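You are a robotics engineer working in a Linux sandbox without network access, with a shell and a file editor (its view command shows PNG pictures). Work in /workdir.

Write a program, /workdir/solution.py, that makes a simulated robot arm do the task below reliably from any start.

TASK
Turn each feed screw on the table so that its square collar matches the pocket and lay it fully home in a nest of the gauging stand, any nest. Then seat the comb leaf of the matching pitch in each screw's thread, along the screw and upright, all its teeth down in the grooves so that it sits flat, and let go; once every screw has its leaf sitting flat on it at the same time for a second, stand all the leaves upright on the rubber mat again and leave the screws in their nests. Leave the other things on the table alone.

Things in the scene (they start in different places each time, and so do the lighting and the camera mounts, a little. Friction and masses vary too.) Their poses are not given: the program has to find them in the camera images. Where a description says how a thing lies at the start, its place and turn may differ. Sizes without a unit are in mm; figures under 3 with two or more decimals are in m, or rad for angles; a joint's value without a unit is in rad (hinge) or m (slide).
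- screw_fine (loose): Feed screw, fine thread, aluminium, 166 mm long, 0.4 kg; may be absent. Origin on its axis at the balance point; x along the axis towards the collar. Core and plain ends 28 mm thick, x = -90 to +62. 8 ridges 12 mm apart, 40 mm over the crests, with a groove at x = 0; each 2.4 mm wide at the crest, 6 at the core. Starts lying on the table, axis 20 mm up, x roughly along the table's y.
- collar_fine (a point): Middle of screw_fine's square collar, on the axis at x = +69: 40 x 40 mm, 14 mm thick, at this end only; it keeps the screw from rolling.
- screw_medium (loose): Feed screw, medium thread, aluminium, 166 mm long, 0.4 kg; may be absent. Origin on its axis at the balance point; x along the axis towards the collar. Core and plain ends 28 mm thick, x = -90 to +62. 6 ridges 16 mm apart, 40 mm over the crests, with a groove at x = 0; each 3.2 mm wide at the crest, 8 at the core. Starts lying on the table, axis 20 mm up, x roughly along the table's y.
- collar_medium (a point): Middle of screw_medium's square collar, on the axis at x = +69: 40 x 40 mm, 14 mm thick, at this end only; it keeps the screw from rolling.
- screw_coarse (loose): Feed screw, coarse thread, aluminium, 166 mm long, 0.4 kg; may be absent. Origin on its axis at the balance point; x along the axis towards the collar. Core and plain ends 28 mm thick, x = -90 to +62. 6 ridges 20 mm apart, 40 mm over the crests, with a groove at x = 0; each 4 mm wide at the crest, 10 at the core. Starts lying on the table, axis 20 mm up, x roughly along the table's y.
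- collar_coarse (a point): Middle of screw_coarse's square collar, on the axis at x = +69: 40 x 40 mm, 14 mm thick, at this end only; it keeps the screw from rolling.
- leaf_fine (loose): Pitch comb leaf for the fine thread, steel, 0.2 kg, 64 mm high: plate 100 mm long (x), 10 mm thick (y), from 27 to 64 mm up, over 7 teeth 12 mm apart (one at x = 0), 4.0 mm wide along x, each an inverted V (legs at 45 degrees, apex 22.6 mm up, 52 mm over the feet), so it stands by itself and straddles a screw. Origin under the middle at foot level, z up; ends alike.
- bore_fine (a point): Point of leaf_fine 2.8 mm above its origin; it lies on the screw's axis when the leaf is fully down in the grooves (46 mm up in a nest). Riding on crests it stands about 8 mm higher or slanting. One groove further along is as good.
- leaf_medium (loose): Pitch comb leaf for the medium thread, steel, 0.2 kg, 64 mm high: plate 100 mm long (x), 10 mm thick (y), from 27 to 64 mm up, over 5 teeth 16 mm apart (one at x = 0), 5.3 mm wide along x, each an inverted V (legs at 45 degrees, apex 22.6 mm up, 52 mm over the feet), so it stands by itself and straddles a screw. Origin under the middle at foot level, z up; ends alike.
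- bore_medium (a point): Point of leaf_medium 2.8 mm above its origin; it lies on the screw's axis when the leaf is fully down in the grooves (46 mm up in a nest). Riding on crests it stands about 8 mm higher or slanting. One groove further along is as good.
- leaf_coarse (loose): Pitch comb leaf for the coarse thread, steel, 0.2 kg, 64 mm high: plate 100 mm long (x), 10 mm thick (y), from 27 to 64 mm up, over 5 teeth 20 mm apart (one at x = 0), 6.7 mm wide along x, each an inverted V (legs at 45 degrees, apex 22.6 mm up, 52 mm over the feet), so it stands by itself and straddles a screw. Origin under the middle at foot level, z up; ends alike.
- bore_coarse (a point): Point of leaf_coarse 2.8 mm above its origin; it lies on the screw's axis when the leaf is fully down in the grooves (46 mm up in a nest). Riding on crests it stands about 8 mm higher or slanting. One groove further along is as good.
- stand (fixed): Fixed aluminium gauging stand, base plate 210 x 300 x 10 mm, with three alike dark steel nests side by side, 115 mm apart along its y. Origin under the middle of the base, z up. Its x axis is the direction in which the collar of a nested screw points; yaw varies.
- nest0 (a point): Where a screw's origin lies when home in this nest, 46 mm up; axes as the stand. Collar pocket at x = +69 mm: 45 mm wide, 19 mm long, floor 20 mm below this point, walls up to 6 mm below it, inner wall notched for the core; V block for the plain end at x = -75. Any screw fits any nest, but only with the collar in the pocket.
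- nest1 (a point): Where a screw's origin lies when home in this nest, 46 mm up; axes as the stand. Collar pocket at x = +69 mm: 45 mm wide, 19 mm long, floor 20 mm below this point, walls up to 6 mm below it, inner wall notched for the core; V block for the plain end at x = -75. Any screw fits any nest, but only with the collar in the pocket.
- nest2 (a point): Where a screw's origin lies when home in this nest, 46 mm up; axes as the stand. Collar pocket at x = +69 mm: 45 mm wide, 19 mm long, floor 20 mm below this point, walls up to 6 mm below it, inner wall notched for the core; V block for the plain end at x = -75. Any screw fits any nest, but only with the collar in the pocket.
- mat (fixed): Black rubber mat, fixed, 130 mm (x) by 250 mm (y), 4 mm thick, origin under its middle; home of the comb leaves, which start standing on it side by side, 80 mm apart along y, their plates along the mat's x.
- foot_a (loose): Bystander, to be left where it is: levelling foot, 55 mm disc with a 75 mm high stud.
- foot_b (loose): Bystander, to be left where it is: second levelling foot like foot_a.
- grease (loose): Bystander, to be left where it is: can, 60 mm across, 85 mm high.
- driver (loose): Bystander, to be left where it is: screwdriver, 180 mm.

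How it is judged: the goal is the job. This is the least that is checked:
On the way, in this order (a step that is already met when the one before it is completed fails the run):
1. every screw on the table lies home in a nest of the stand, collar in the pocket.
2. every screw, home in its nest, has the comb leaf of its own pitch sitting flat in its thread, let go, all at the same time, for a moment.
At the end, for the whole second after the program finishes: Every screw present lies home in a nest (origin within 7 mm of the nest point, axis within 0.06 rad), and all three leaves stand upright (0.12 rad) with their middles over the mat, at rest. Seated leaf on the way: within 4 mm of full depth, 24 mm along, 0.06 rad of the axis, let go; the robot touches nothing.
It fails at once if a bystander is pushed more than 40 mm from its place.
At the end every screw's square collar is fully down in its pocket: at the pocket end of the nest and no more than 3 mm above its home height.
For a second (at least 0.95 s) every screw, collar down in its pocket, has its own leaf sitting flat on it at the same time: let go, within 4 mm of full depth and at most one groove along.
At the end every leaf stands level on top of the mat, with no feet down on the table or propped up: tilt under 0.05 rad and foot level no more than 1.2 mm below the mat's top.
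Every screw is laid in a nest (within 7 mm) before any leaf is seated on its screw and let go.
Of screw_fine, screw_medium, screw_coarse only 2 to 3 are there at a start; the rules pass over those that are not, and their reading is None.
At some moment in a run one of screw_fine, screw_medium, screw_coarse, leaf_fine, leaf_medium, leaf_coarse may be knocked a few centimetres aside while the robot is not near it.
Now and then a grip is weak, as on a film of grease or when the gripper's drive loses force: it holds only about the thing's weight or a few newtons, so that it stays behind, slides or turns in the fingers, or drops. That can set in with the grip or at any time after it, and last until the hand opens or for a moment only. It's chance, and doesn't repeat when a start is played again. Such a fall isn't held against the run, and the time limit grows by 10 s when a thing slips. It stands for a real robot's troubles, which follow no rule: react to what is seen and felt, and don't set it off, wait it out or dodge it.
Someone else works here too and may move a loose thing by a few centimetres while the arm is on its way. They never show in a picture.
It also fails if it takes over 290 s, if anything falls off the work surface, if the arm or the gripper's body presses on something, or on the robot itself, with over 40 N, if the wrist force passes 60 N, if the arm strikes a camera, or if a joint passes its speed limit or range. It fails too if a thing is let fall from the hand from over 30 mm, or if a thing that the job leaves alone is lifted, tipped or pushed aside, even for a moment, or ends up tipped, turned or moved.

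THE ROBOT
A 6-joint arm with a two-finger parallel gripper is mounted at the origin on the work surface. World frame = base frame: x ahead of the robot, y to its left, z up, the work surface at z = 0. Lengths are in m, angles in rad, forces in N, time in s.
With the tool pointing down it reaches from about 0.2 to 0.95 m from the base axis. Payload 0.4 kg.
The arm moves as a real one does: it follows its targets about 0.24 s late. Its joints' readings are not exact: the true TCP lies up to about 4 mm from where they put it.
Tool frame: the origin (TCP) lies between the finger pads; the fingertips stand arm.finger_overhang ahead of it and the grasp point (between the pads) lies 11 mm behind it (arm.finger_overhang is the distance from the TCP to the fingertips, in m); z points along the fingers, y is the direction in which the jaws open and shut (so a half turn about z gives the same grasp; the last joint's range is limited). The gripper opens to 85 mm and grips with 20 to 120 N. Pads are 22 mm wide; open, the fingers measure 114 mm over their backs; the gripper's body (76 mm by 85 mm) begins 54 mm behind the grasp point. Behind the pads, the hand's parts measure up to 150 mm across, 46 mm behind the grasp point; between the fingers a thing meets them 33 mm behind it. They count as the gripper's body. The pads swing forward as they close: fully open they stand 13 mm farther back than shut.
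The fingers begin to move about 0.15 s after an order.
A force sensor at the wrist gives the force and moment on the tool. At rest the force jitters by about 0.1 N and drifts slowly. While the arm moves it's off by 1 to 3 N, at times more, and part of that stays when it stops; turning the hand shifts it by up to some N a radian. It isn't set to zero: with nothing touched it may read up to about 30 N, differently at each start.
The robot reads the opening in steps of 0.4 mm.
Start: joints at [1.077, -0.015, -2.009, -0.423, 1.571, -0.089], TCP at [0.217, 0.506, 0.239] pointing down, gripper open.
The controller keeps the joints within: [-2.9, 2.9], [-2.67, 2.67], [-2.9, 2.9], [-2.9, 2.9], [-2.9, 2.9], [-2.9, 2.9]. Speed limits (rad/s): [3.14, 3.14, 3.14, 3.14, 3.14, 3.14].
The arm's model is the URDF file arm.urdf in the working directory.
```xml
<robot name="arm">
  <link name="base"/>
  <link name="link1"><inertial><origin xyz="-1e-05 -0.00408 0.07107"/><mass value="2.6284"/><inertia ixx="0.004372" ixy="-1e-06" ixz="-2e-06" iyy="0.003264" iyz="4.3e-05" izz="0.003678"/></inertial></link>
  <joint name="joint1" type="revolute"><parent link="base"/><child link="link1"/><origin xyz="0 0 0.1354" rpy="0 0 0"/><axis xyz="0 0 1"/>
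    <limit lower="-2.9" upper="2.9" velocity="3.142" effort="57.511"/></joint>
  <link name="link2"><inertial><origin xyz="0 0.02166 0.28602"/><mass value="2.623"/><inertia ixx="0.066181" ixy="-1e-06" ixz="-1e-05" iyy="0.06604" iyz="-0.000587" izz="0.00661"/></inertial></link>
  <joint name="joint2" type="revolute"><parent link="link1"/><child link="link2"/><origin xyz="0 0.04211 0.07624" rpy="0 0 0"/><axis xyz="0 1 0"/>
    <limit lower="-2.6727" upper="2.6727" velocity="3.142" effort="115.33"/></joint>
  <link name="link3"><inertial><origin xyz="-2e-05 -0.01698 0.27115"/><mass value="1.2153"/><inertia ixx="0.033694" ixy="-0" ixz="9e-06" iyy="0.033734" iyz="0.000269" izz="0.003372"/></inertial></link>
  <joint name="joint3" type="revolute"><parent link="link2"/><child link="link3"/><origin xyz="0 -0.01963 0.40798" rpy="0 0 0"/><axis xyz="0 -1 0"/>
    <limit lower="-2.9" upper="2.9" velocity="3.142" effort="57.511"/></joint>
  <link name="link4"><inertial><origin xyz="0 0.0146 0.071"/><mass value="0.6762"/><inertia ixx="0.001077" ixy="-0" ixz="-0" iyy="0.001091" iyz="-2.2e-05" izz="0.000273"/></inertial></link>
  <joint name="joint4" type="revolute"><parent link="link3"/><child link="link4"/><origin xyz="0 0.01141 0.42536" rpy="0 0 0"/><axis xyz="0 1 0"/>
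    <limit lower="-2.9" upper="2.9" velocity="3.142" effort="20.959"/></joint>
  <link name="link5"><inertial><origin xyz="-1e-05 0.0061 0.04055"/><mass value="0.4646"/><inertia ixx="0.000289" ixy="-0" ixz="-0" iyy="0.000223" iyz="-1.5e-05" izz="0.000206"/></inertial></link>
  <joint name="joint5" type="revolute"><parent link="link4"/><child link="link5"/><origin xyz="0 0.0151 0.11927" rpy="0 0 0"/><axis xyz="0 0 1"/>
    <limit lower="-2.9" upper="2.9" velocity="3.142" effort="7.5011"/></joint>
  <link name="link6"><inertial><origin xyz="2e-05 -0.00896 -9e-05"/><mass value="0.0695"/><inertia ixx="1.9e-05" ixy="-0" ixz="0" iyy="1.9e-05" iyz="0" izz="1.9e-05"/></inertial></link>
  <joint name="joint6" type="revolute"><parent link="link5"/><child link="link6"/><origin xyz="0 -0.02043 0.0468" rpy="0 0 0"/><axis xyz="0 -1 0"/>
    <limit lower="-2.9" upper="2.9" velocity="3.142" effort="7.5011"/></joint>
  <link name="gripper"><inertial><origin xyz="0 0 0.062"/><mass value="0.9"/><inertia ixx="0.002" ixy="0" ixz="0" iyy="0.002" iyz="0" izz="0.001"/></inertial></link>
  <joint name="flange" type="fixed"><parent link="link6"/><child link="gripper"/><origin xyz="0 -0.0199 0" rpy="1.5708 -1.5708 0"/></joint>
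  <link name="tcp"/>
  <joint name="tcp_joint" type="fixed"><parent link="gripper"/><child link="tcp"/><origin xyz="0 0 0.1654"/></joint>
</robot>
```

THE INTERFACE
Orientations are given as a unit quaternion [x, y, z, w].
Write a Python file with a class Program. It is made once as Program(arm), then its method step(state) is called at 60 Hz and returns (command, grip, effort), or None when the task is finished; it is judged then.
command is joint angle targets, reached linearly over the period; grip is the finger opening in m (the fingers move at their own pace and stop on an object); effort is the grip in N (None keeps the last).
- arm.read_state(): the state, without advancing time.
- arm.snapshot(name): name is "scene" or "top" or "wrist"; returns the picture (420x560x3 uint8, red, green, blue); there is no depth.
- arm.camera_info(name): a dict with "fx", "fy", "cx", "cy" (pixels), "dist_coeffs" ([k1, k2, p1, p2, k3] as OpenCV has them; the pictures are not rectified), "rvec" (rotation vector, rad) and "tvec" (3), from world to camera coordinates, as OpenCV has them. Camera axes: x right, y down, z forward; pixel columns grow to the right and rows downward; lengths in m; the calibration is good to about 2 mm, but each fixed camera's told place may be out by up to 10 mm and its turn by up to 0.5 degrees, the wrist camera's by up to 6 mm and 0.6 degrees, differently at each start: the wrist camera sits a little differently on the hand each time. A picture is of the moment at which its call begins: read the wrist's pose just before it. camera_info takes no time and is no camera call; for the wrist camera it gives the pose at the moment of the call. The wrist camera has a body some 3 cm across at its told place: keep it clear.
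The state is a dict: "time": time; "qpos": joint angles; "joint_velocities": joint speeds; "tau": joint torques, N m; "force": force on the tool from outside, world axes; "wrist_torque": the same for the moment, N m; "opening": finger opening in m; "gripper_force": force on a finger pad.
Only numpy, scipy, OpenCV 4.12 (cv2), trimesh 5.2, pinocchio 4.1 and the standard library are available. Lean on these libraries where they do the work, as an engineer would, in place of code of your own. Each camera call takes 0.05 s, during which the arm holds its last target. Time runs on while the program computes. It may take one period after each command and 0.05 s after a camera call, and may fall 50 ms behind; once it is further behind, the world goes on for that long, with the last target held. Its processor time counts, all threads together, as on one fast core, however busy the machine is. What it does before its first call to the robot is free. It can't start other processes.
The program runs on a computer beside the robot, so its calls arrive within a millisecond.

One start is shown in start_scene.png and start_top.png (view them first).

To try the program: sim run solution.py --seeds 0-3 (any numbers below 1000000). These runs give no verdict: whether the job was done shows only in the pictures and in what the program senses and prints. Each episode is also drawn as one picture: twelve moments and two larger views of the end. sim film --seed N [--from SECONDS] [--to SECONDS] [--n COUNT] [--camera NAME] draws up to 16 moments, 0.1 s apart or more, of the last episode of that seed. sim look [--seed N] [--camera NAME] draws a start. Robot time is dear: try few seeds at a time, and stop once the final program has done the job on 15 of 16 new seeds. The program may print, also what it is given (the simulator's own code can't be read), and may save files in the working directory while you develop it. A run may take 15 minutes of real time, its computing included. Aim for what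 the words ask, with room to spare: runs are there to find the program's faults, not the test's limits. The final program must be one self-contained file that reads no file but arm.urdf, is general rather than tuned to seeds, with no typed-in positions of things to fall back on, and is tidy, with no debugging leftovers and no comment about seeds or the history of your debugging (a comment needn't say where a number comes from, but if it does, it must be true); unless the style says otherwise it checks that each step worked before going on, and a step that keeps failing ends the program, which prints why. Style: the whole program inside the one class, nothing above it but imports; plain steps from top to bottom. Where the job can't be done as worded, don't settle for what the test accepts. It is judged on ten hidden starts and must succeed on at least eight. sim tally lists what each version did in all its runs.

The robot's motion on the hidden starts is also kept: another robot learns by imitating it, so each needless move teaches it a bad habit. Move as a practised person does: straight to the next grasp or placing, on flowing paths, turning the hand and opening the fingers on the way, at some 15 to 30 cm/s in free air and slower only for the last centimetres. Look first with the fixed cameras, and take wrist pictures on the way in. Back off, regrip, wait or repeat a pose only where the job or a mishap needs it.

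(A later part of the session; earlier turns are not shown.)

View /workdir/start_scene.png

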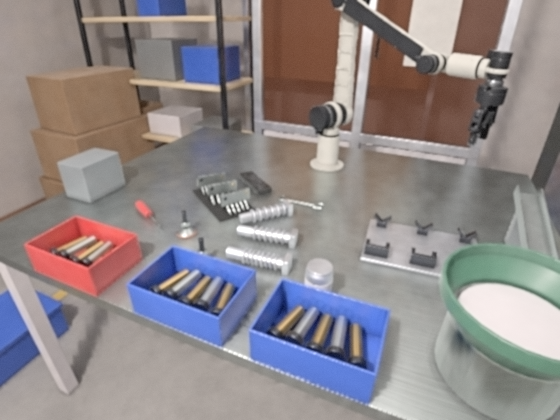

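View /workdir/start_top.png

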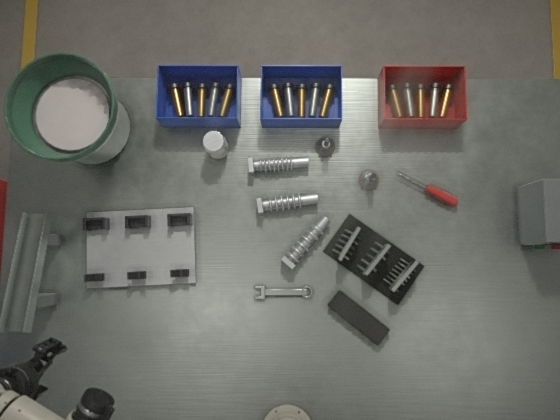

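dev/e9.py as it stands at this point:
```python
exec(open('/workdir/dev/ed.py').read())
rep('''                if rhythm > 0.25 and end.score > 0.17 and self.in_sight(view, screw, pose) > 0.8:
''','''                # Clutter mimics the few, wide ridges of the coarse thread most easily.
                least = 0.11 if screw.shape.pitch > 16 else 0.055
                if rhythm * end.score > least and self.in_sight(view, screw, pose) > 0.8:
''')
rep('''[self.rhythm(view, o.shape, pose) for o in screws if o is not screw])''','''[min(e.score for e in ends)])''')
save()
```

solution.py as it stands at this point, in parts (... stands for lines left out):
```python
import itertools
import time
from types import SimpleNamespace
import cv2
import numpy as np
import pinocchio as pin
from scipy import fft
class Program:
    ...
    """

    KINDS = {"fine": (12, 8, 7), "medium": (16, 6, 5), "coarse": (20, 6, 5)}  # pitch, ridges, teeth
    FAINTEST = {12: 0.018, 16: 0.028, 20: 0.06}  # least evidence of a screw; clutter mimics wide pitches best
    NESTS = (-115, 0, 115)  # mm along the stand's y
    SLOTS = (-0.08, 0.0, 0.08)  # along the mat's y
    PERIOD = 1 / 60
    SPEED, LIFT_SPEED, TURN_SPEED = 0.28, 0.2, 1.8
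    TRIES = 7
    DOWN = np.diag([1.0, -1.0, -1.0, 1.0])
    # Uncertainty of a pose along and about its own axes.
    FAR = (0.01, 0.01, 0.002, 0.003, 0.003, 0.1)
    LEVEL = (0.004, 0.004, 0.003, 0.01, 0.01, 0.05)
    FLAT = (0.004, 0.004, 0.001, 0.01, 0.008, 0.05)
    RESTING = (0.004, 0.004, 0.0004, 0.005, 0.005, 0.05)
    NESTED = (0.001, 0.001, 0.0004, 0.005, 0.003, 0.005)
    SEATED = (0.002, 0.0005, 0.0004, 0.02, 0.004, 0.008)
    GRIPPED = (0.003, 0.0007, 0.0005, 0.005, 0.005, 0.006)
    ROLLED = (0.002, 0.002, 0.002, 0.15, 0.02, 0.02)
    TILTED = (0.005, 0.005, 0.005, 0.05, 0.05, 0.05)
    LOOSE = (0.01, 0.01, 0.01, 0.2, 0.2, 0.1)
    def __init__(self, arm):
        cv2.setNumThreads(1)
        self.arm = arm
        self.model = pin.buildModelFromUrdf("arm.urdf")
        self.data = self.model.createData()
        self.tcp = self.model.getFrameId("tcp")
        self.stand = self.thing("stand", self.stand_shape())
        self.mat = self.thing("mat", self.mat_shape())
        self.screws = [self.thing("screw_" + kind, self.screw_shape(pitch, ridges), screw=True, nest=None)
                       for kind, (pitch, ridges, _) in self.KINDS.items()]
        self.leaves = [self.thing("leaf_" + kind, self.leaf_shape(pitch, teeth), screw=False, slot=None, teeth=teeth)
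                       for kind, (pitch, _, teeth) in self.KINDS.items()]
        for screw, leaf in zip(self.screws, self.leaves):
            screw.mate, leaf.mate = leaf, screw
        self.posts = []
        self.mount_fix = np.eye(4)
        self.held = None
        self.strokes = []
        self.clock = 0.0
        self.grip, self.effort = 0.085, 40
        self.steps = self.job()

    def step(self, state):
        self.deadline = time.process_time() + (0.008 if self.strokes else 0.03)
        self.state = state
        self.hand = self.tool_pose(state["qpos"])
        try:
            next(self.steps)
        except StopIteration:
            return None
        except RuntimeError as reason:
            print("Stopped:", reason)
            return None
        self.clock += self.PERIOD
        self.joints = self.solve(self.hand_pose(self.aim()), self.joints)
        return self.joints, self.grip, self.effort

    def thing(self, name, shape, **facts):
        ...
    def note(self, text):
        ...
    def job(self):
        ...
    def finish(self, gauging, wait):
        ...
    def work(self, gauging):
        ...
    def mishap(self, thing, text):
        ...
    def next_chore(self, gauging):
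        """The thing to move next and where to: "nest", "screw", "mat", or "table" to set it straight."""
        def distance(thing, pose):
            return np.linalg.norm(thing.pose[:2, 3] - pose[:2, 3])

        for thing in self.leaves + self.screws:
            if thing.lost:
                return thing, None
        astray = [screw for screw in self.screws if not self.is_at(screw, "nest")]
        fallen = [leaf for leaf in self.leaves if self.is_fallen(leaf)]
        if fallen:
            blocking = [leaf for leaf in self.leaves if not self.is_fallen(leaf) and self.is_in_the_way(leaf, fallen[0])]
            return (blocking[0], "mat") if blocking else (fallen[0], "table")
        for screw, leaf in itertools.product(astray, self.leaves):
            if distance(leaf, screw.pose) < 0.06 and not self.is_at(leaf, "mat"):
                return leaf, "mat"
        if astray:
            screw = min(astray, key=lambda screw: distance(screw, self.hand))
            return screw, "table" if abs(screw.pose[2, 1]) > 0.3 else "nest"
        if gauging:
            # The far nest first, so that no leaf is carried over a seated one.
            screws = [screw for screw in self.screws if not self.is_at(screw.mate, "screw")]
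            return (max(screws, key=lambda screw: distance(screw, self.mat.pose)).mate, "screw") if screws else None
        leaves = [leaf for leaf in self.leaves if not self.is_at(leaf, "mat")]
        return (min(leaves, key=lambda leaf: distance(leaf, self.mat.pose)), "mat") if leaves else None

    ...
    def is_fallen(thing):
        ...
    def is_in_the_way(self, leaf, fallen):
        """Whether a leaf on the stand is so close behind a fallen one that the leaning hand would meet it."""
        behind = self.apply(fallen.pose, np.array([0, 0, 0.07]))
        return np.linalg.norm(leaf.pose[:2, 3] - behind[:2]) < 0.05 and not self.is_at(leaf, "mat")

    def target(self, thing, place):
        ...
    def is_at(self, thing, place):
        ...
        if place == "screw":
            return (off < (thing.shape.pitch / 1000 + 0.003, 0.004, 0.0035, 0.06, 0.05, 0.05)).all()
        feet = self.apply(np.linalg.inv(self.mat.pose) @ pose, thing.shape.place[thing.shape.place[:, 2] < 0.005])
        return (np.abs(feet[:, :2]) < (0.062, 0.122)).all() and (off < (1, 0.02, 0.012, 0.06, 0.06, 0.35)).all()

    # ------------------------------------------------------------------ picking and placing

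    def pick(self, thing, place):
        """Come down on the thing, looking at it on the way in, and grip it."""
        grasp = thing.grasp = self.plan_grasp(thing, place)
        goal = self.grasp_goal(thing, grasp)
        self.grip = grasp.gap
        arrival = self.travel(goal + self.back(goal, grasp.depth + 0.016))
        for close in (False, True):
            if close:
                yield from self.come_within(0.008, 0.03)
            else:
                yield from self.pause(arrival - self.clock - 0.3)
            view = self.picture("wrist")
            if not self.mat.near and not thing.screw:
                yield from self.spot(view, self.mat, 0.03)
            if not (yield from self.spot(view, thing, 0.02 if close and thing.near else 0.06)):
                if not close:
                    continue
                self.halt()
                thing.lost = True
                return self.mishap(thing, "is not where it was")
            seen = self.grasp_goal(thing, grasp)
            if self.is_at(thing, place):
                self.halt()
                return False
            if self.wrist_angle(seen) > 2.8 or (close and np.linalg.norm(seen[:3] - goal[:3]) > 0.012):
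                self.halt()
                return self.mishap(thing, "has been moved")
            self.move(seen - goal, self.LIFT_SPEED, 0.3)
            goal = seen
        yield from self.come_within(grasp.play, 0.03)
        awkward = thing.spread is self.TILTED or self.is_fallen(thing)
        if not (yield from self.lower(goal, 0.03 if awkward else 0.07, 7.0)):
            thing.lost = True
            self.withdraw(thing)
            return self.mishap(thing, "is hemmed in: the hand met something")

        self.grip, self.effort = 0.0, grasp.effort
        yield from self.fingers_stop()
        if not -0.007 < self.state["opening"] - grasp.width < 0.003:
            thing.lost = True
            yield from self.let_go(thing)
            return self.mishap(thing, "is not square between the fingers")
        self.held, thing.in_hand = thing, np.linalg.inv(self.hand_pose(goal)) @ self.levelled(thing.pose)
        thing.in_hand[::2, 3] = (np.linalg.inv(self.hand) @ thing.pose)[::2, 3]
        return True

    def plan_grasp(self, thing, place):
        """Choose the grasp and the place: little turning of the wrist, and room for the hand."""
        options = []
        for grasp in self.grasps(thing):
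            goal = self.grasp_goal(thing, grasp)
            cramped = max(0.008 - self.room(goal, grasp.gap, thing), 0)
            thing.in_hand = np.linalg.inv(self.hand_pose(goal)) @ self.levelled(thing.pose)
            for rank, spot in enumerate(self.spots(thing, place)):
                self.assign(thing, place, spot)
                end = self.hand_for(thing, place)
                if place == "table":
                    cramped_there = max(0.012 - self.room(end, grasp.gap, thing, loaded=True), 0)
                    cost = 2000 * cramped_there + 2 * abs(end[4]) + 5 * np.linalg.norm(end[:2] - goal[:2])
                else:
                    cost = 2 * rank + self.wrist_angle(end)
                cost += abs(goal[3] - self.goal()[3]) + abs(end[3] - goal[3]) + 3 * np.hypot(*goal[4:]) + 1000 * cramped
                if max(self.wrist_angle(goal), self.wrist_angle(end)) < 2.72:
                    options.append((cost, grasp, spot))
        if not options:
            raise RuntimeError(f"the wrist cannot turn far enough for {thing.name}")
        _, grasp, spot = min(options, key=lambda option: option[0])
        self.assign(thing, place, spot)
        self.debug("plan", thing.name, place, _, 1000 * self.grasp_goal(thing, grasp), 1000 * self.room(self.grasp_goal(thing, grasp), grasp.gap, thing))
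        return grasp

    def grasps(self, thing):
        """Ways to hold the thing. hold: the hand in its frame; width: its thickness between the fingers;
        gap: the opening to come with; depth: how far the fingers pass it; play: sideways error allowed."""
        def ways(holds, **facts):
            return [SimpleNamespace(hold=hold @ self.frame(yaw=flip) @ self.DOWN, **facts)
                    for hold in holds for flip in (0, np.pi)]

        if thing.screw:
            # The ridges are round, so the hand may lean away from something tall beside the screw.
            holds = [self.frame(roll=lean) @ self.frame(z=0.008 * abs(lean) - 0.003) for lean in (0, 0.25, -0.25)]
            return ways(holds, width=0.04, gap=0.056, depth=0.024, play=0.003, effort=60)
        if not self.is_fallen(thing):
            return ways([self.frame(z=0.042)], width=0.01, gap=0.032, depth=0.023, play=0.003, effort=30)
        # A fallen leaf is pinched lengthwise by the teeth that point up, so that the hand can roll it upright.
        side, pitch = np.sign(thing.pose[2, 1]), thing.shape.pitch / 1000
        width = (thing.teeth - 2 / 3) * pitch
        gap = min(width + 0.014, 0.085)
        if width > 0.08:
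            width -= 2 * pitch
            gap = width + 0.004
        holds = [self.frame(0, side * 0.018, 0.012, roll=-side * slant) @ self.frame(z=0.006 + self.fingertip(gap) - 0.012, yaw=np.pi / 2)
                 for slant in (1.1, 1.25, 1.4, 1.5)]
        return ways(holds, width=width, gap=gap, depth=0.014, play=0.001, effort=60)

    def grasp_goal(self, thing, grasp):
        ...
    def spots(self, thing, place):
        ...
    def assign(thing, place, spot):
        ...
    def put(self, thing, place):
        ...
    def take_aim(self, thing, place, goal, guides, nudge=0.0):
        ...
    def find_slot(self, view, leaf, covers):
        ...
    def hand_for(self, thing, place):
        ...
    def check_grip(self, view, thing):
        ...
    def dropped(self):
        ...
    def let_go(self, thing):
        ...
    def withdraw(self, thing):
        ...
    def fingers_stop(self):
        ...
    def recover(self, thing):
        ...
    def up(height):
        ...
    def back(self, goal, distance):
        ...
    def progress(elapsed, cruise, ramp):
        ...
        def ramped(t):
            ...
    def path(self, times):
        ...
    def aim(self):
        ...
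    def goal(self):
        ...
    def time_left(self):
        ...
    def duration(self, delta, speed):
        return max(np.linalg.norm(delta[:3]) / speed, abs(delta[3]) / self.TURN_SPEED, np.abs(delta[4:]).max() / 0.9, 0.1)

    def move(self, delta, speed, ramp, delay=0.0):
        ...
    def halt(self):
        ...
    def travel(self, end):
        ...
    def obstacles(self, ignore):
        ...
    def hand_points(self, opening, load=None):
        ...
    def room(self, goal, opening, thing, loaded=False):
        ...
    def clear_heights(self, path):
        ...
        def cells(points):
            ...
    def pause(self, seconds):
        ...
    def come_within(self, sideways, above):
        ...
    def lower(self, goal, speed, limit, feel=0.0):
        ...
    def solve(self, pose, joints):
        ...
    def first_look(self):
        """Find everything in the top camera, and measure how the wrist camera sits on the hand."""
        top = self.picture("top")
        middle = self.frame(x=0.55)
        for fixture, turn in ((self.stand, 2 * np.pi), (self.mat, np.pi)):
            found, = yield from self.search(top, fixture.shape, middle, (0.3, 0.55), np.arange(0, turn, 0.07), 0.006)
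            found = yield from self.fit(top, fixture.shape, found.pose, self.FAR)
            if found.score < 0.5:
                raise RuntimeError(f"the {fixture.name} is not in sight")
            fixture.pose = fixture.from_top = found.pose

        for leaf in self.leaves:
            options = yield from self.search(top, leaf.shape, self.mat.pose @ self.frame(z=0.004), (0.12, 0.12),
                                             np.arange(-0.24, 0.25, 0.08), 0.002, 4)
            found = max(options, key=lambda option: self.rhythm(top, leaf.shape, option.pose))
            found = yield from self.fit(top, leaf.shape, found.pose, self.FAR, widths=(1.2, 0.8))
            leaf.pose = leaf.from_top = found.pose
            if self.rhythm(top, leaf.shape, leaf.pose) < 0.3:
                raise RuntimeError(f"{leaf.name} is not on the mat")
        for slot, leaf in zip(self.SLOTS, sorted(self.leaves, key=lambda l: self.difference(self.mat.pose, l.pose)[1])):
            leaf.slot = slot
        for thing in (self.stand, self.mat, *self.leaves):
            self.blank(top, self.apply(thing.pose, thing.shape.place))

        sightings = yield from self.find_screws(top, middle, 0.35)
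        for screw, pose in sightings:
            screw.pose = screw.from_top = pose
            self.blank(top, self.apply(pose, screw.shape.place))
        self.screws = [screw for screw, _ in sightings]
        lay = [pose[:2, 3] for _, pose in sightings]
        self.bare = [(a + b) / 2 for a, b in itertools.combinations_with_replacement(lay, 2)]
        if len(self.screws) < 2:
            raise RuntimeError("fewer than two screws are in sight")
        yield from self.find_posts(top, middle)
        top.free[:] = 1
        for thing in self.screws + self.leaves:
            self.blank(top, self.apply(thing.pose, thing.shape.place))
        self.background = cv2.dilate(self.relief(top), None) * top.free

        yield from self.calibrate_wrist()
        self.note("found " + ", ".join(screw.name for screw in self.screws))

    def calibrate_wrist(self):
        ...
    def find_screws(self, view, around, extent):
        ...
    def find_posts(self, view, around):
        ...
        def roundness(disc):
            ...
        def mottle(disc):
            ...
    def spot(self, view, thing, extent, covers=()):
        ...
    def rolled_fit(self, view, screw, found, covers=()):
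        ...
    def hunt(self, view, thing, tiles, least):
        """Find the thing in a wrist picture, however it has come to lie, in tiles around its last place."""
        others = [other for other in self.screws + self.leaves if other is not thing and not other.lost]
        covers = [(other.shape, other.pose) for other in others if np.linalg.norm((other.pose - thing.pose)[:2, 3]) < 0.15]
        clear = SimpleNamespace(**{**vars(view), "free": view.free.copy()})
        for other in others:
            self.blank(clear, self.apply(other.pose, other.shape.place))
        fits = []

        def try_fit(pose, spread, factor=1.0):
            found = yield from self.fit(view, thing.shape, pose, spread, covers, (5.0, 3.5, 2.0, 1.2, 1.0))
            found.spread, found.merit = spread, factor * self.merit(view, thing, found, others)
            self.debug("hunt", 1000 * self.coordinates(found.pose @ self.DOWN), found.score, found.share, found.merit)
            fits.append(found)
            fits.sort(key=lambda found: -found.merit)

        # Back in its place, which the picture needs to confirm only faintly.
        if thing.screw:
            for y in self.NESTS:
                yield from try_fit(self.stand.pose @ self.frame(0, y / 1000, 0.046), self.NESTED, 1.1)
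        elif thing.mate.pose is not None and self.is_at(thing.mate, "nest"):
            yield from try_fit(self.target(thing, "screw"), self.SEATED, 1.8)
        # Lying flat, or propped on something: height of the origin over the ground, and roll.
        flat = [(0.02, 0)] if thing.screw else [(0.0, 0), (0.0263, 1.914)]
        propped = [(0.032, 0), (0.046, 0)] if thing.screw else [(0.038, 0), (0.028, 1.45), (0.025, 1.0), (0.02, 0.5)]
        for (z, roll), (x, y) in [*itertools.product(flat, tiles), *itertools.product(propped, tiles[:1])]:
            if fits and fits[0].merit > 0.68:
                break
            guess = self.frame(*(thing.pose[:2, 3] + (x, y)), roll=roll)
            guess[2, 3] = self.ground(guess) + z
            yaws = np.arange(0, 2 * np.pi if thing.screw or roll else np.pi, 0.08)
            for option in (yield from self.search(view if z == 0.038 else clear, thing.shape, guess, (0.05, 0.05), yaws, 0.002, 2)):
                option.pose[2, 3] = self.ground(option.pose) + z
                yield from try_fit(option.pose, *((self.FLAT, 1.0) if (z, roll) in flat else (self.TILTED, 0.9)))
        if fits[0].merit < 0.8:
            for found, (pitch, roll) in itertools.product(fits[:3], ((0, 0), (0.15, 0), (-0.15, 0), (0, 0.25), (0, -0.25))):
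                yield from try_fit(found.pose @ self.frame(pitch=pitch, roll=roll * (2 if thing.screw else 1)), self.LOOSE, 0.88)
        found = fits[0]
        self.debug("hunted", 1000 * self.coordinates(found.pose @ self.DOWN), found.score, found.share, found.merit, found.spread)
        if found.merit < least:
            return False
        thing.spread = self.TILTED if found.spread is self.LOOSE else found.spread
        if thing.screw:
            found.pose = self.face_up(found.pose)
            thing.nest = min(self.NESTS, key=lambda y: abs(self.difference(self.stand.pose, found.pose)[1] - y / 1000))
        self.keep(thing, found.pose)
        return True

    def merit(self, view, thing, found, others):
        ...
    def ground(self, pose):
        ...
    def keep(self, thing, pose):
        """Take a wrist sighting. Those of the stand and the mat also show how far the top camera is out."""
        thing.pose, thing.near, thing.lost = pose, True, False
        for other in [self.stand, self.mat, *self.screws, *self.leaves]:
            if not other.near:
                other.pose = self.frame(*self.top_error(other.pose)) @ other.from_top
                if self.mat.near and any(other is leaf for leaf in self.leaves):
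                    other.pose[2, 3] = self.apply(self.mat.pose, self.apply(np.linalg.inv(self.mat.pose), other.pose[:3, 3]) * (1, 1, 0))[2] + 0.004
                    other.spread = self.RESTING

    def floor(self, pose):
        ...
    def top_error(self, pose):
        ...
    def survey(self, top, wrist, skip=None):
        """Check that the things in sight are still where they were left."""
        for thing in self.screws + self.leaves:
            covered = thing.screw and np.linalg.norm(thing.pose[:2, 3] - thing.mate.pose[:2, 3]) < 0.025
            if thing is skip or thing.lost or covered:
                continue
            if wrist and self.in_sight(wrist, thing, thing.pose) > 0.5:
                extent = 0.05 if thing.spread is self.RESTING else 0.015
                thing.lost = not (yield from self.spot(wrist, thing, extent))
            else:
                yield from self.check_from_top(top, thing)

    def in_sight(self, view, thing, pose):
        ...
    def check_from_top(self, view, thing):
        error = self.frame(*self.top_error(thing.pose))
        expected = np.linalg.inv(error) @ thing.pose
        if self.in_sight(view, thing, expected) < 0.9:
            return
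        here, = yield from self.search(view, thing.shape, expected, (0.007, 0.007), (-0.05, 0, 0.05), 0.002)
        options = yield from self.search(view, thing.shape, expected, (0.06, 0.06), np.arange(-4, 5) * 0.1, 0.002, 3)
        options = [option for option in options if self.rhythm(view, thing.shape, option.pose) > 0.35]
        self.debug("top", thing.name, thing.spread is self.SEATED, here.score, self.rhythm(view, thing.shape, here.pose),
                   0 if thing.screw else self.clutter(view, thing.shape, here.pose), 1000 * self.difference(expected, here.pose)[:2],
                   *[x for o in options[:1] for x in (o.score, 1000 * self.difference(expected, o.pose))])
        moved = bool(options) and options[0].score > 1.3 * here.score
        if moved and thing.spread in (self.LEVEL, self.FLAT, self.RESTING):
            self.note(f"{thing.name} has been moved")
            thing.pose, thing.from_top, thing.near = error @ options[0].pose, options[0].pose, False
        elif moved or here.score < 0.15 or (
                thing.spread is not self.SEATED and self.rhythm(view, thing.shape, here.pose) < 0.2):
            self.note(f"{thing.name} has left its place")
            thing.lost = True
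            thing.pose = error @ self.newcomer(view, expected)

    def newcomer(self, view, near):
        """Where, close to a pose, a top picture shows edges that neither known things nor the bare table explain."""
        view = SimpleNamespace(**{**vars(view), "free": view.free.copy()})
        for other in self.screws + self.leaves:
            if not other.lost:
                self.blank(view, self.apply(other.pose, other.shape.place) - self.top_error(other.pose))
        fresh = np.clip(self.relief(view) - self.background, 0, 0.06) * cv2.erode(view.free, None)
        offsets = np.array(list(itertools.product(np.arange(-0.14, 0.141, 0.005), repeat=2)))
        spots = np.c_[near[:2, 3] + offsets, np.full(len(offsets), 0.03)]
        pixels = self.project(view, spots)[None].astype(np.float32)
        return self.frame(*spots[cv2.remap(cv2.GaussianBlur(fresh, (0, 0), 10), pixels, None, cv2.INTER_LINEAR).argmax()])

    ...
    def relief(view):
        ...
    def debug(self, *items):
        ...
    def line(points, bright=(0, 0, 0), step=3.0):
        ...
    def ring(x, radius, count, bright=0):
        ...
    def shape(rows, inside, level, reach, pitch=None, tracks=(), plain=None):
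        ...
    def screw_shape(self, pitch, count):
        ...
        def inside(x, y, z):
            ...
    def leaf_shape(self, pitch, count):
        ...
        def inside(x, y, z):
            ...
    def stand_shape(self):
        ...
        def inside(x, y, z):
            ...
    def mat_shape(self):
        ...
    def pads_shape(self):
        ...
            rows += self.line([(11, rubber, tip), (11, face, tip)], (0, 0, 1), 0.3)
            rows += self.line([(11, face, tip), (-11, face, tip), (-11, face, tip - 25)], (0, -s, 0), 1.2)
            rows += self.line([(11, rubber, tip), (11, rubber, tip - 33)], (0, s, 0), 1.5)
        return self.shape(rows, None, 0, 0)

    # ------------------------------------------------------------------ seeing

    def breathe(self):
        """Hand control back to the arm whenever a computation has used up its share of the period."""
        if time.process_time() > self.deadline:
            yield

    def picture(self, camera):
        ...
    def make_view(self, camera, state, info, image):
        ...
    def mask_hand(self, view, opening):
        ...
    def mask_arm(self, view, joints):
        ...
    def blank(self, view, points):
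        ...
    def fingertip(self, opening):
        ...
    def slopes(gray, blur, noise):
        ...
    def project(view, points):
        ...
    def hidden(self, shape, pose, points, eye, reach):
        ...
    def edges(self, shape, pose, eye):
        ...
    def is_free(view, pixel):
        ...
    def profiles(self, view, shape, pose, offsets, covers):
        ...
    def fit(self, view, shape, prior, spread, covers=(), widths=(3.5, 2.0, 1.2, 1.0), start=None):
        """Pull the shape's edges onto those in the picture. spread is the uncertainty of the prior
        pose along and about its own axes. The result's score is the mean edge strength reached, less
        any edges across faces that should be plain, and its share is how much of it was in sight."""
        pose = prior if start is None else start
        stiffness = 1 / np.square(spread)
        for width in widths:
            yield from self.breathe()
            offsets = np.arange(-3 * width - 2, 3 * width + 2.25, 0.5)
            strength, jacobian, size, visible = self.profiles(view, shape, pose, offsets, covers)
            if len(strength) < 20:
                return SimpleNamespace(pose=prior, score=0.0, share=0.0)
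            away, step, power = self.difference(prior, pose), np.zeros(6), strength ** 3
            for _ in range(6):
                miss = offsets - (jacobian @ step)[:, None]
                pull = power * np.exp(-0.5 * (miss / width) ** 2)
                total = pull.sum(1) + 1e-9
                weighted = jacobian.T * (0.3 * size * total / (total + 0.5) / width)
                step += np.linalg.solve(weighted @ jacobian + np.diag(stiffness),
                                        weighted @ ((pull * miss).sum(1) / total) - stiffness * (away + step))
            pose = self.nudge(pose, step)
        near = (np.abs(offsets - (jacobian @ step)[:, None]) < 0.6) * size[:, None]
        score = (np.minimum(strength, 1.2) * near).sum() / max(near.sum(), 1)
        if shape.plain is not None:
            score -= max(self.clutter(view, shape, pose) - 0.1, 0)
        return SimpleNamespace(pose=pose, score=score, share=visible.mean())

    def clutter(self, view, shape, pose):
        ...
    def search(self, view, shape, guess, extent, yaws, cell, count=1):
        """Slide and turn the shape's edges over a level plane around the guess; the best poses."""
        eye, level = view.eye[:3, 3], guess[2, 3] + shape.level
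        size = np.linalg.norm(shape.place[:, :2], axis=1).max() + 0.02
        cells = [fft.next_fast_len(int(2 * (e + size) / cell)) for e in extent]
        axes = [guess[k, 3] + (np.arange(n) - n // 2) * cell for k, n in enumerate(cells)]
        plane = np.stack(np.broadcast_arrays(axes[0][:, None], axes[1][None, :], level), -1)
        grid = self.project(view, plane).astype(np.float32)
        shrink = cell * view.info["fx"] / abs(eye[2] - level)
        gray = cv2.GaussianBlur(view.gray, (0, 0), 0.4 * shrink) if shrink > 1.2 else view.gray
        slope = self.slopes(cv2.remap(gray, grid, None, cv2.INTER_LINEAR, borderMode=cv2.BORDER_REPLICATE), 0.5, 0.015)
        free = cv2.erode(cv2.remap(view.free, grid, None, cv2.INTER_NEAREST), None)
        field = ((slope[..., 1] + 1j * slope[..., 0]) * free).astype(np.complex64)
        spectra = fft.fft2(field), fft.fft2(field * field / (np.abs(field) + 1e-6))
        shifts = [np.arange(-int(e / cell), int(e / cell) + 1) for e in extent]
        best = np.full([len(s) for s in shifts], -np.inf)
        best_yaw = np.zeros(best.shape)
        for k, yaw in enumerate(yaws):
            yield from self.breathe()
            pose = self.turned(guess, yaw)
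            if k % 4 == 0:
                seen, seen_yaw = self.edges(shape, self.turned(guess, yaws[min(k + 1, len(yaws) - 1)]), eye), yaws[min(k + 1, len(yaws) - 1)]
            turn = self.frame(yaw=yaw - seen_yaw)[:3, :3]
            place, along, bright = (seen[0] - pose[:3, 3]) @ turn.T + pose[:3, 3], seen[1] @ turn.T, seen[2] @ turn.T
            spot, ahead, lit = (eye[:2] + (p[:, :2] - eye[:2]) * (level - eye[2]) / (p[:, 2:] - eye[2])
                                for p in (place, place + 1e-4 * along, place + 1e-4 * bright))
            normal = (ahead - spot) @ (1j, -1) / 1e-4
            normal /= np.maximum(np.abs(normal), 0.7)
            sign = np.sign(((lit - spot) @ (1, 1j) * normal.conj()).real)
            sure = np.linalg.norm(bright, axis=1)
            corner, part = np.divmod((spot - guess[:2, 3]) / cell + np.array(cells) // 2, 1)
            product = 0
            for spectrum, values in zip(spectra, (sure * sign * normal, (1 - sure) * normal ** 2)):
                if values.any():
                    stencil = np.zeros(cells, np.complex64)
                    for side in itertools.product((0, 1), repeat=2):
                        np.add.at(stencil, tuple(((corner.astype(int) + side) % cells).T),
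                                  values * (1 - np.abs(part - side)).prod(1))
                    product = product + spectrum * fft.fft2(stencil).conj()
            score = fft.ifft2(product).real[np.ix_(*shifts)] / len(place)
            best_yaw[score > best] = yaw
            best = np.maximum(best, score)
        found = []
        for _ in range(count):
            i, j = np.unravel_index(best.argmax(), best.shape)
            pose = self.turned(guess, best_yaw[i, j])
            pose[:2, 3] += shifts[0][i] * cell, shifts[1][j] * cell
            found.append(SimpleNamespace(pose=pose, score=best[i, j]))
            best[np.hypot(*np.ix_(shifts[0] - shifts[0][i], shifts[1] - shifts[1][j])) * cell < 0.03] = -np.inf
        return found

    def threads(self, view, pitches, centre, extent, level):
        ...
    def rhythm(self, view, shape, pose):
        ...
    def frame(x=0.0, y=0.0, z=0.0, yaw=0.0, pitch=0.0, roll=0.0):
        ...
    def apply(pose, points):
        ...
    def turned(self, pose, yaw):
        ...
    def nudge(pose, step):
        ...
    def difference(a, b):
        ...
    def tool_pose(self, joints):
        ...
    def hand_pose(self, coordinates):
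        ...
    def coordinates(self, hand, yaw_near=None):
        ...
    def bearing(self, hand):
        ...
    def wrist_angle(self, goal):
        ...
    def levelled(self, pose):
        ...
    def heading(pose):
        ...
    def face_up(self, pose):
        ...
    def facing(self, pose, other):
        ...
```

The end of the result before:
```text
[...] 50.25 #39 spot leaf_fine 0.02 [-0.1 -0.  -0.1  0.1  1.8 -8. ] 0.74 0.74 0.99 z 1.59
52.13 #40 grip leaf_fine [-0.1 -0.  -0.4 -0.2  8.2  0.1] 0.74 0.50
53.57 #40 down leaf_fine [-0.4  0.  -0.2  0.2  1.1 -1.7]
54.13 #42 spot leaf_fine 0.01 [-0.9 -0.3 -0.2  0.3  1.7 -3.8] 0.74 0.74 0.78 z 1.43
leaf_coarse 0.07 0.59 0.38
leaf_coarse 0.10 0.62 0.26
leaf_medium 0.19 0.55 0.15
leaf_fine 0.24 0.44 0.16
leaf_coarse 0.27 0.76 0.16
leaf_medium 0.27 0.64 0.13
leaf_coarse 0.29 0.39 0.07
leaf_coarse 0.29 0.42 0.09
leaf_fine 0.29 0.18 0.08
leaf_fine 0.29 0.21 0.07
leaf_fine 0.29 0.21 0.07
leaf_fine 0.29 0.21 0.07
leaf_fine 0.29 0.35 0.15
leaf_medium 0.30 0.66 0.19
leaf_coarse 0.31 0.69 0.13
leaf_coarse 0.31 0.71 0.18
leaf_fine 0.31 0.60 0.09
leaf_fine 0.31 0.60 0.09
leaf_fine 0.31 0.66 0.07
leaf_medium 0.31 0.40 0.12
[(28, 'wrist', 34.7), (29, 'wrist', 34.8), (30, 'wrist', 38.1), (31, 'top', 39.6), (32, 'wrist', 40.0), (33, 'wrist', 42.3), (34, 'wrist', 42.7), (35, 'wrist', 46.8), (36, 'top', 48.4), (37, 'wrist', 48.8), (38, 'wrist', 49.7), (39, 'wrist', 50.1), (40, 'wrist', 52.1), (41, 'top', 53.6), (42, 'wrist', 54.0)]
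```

```bash
cd /workdir && cat > dev/e13.py <<'E'
exec(open('/workdir/dev/ed.py').read())
rep('''if not self.mat.near and not thing.screw:''','''if not (self.mat.near or thing.screw or self.is_fallen(thing)):''')
rep('''            self.note(f"{thing.name} has left its place")
''','''            self.mishap(thing, "has left its place")
''')
rep('''                thing.lost = not (yield from self.spot(wrist, thing, extent))
''','''                if not (yield from self.spot(wrist, thing, extent)):
                    self.mishap(thing, "has left its place")
                    thing.lost = True
''')
rep('''        self.posts = []
        self.mount_fix = np.eye(4)
        self.held = None
        self.strokes = []
        self.clock = 0.0
''','''        self.posts, self.bare, self.background = [], [], None
        self.mount_fix = np.eye(4)
        self.state = self.hand = self.joints = self.held = None
        self.base, self.strokes = None, []
        self.clock = self.deadline = 0.0
''')
rep('''            blocking = [leaf for leaf in self.leaves if not self.is_fallen(leaf) and self.is_in_the_way(leaf, fallen[0])]
''','''            blocking = [leaf for leaf in self.leaves if self.is_in_the_way(leaf, fallen[0])]
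''')
rep('''        return np.linalg.norm(leaf.pose[:2, 3] - behind[:2]) < 0.05 and not self.is_at(leaf, "mat")
''','''        close = np.linalg.norm(leaf.pose[:2, 3] - behind[:2]) < 0.05
        return close and not self.is_fallen(leaf) and not self.is_at(leaf, "mat")
''')
rep('''                cost += abs(goal[3] - self.goal()[3]) + abs(end[3] - goal[3]) + 3 * np.hypot(*goal[4:]) + 1000 * cramped
''','''                turning = abs(goal[3] - self.goal()[3]) + abs(end[3] - goal[3])
                cost += turning + 3 * np.hypot(*goal[4:]) + 1000 * cramped
''')
rep('''        holds = [self.frame(0, side * 0.018, 0.012, roll=-side * slant) @ self.frame(z=0.006 + self.fingertip(gap) - 0.012, yaw=np.pi / 2)
                 for slant in (1.1, 1.25, 1.4, 1.5)]
''','''        pinch = self.frame(z=self.fingertip(gap) - 0.006, yaw=np.pi / 2)
        holds = [self.frame(0, side * 0.018, 0.012, roll=-side * slant) @ pinch for slant in (1.1, 1.25, 1.4, 1.5)]
''')
rep('''        return max(np.linalg.norm(delta[:3]) / speed, abs(delta[3]) / self.TURN_SPEED, np.abs(delta[4:]).max() / 0.9, 0.1)
''','''        return max(np.linalg.norm(delta[:3]) / speed, abs(delta[3]) / self.TURN_SPEED,
                   np.abs(delta[4:]).max() / self.TILT_SPEED, 0.1)
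''')
rep("SPEED, LIFT_SPEED, TURN_SPEED = 0.28, 0.2, 1.8","SPEED, LIFT_SPEED = 0.28, 0.2  # m/s\n    TURN_SPEED, TILT_SPEED = 1.8, 0.9  # rad/s")
rep('''        for slot, leaf in zip(self.SLOTS, sorted(self.leaves, key=lambda l: self.difference(self.mat.pose, l.pose)[1])):
''','''        in_row = sorted(self.leaves, key=lambda leaf: self.difference(self.mat.pose, leaf.pose)[1])
        for slot, leaf in zip(self.SLOTS, in_row):
''')
rep('''        covers = [(other.shape, other.pose) for other in others if np.linalg.norm((other.pose - thing.pose)[:2, 3]) < 0.15]
''','''        covers = [(other.shape, other.pose) for other in others
                  if np.linalg.norm((other.pose - thing.pose)[:2, 3]) < 0.15]
''')
rep('''            for option in (yield from self.search(view if z == 0.038 else clear, thing.shape, guess, (0.05, 0.05), yaws, 0.002, 2)):
''','''            on_a_screw = z > 0.035 and not thing.screw
            options = yield from self.search(view if on_a_screw else clear, thing.shape, guess,
                                             (0.05, 0.05), yaws, 0.002, 2)
            for option in options:
''')
rep('''            for found, (pitch, roll) in itertools.product(fits[:3], ((0, 0), (0.15, 0), (-0.15, 0), (0, 0.25), (0, -0.25))):
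                yield from try_fit(found.pose @ self.frame(pitch=pitch, roll=roll * (2 if thing.screw else 1)), self.LOOSE, 0.88)
''','''            swing = 0.5 if thing.screw else 0.25
            tilts = ((0, 0), (0.15, 0), (-0.15, 0), (0, swing), (0, -swing))
            for found, (pitch, roll) in itertools.product(fits[:3], tilts):
                yield from try_fit(found.pose @ self.frame(pitch=pitch, roll=roll), self.LOOSE, 0.88)
''')
rep('''            thing.nest = min(self.NESTS, key=lambda y: abs(self.difference(self.stand.pose, found.pose)[1] - y / 1000))
''','''            across = 1000 * self.difference(self.stand.pose, found.pose)[1]
            thing.nest = min(self.NESTS, key=lambda y: abs(across - y))
''')
rep('''                    other.pose[2, 3] = self.apply(self.mat.pose, self.apply(np.linalg.inv(self.mat.pose), other.pose[:3, 3]) * (1, 1, 0))[2] + 0.004
''','''                    x, y = self.difference(self.mat.pose, other.pose)[:2]
                    other.pose[2, 3] = (self.mat.pose @ self.frame(x, y, 0.004))[2, 3]
''')
rep('''        return self.frame(*spots[cv2.remap(cv2.GaussianBlur(fresh, (0, 0), 10), pixels, None, cv2.INTER_LINEAR).argmax()])
''','''        amounts = cv2.remap(cv2.GaussianBlur(fresh, (0, 0), 10), pixels, None, cv2.INTER_LINEAR)
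        return self.frame(*spots[amounts.argmax()])
''')
rep('''                seen, seen_yaw = self.edges(shape, self.turned(guess, yaws[min(k + 1, len(yaws) - 1)]), eye), yaws[min(k + 1, len(yaws) - 1)]
''','''                seen_yaw = yaws[min(k + 1, len(yaws) - 1)]
                seen = self.edges(shape, self.turned(guess, seen_yaw), eye)
''')
rep('''        """Pull the shape's edges''','''        """Pull the shape's edges''')
rep('''    def step(self, state):
''','''    def step(self, state):
''')
rep('''    def pick(self, thing, place):
        """Come down on the thing, looking at it on the way in, and grip it."""''','''    def pick(self, thing, place):
        """Come down on the thing, looking at it on the way in, and grip it. True if it is held."""''')
rep('''    def breathe(self):''','''    def breathe(self):''')
save()
E
python3 dev/e13.py && cp solution.py dev/full.py && sed -i "s#/workdir/solution.py#/workdir/dev/full.py#" dev/ed.py dev/dbg.py dev/tv.py && cat > dev/strip.py <<'E'
import ast
src=open('/workdir/dev/full.py').read();lines=src.split('\n');kill=set()
for n in ast.walk(ast.parse(src)):
    if isinstance(n,ast.Expr) and isinstance(n.value,ast.Call) and getattr(n.value.func,'attr','')=='debug': kill|=set(range(n.lineno,n.end_lineno+1))
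    if isinstance(n,ast.FunctionDef) and n.name=='debug': kill|=set(range(n.lineno,n.end_lineno+2))
    if isinstance(n,ast.Assign) and getattr(n.targets[0],'id','')=='stay': kill.add(n.lineno)
open('/workdir/solution.py','w').write('\n'.join(l for i,l in enumerate(lines,1) if i not in kill))
E
python3 dev/strip.py; awk 'length>120{print FILENAME":"NR": "length}' solution.py; python3 -m pyflakes solution.py 2>&1 | head; grep -n 'debug\|seed' solution.py; for f in $(grep -oP '(?<=def )\w+' solution.py); do c=$(grep -c "\b$f\b" solution.py); [ $c -lt 2 ] && echo unused $f; done; sed -n 1,60p solution.py
```

```text
unused __init__
import itertools
import time
from types import SimpleNamespace

import cv2
import numpy as np
import pinocchio as pin
from scipy import fft


class Program:
    """Lay the feed screws in the nests, gauge each with its comb leaf, and put the leaves back.

    The job is a generator that yields once per control period, so the arm keeps moving while
    pictures are worked on. Things are found by fitting edge models: roughly in the top camera,
    then finely in the wrist camera, which sees the held thing and its place in the same picture.
    Poses are 4 x 4 matrices in metres, in the frame that the arm's joint readings give.
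    """

    KINDS = {"fine": (12, 8, 7), "medium": (16, 6, 5), "coarse": (20, 6, 5)}  # pitch, ridges, teeth
    FAINTEST = {12: 0.018, 16: 0.028, 20: 0.06}  # least evidence of a screw; clutter mimics wide pitches best
    NESTS = (-115, 0, 115)  # mm along the stand's y
    SLOTS = (-0.08, 0.0, 0.08)  # along the mat's y
    PERIOD = 1 / 60
    SPEED, LIFT_SPEED = 0.28, 0.2  # m/s
    TURN_SPEED, TILT_SPEED = 1.8, 0.9  # rad/s
    TRIES = 7
    DOWN = np.diag([1.0, -1.0, -1.0, 1.0])
    # Uncertainty of a pose along and about its own axes.
    FAR = (0.01, 0.01, 0.002, 0.003, 0.003, 0.1)
    LEVEL = (0.004, 0.004, 0.003, 0.01, 0.01, 0.05)
    FLAT = (0.004, 0.004, 0.001, 0.01, 0.008, 0.05)
    RESTING = (0.004, 0.004, 0.0004, 0.005, 0.005, 0.05)
    NESTED = (0.001, 0.001, 0.0004, 0.005, 0.003, 0.005)
    SEATED = (0.002, 0.0005, 0.0004, 0.02, 0.004, 0.008)
    GRIPPED = (0.003, 0.0007, 0.0005, 0.005, 0.005, 0.006)
    ROLLED = (0.002, 0.002, 0.002, 0.15, 0.02, 0.02)
    TILTED = (0.005, 0.005, 0.005, 0.05, 0.05, 0.05)
    LOOSE = (0.01, 0.01, 0.01, 0.2, 0.2, 0.1)

    def __init__(self, arm):
        cv2.setNumThreads(1)
        self.arm = arm
        self.model = pin.buildModelFromUrdf("arm.urdf")
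        self.data = self.model.createData()
        self.tcp = self.model.getFrameId("tcp")
        self.stand = self.thing("stand", self.stand_shape())
        self.mat = self.thing("mat", self.mat_shape())
        self.screws = [self.thing("screw_" + kind, self.screw_shape(pitch, ridges), screw=True, nest=None)
                       for kind, (pitch, ridges, _) in self.KINDS.items()]
        self.leaves = [self.thing("leaf_" + kind, self.leaf_shape(pitch, teeth), screw=False, slot=None, teeth=teeth)
                       for kind, (pitch, _, teeth) in self.KINDS.items()]
        for screw, leaf in zip(self.screws, self.leaves):
            screw.mate, leaf.mate = leaf, screw
        self.posts, self.bare, self.background = [], [], None
        self.mount_fix = np.eye(4)
        self.state = self.hand = self.joints = self.held = None
        self.base, self.strokes = None, []
        self.clock = self.deadline = 0.0
        self.grip, self.effort = 0.085, 40
```

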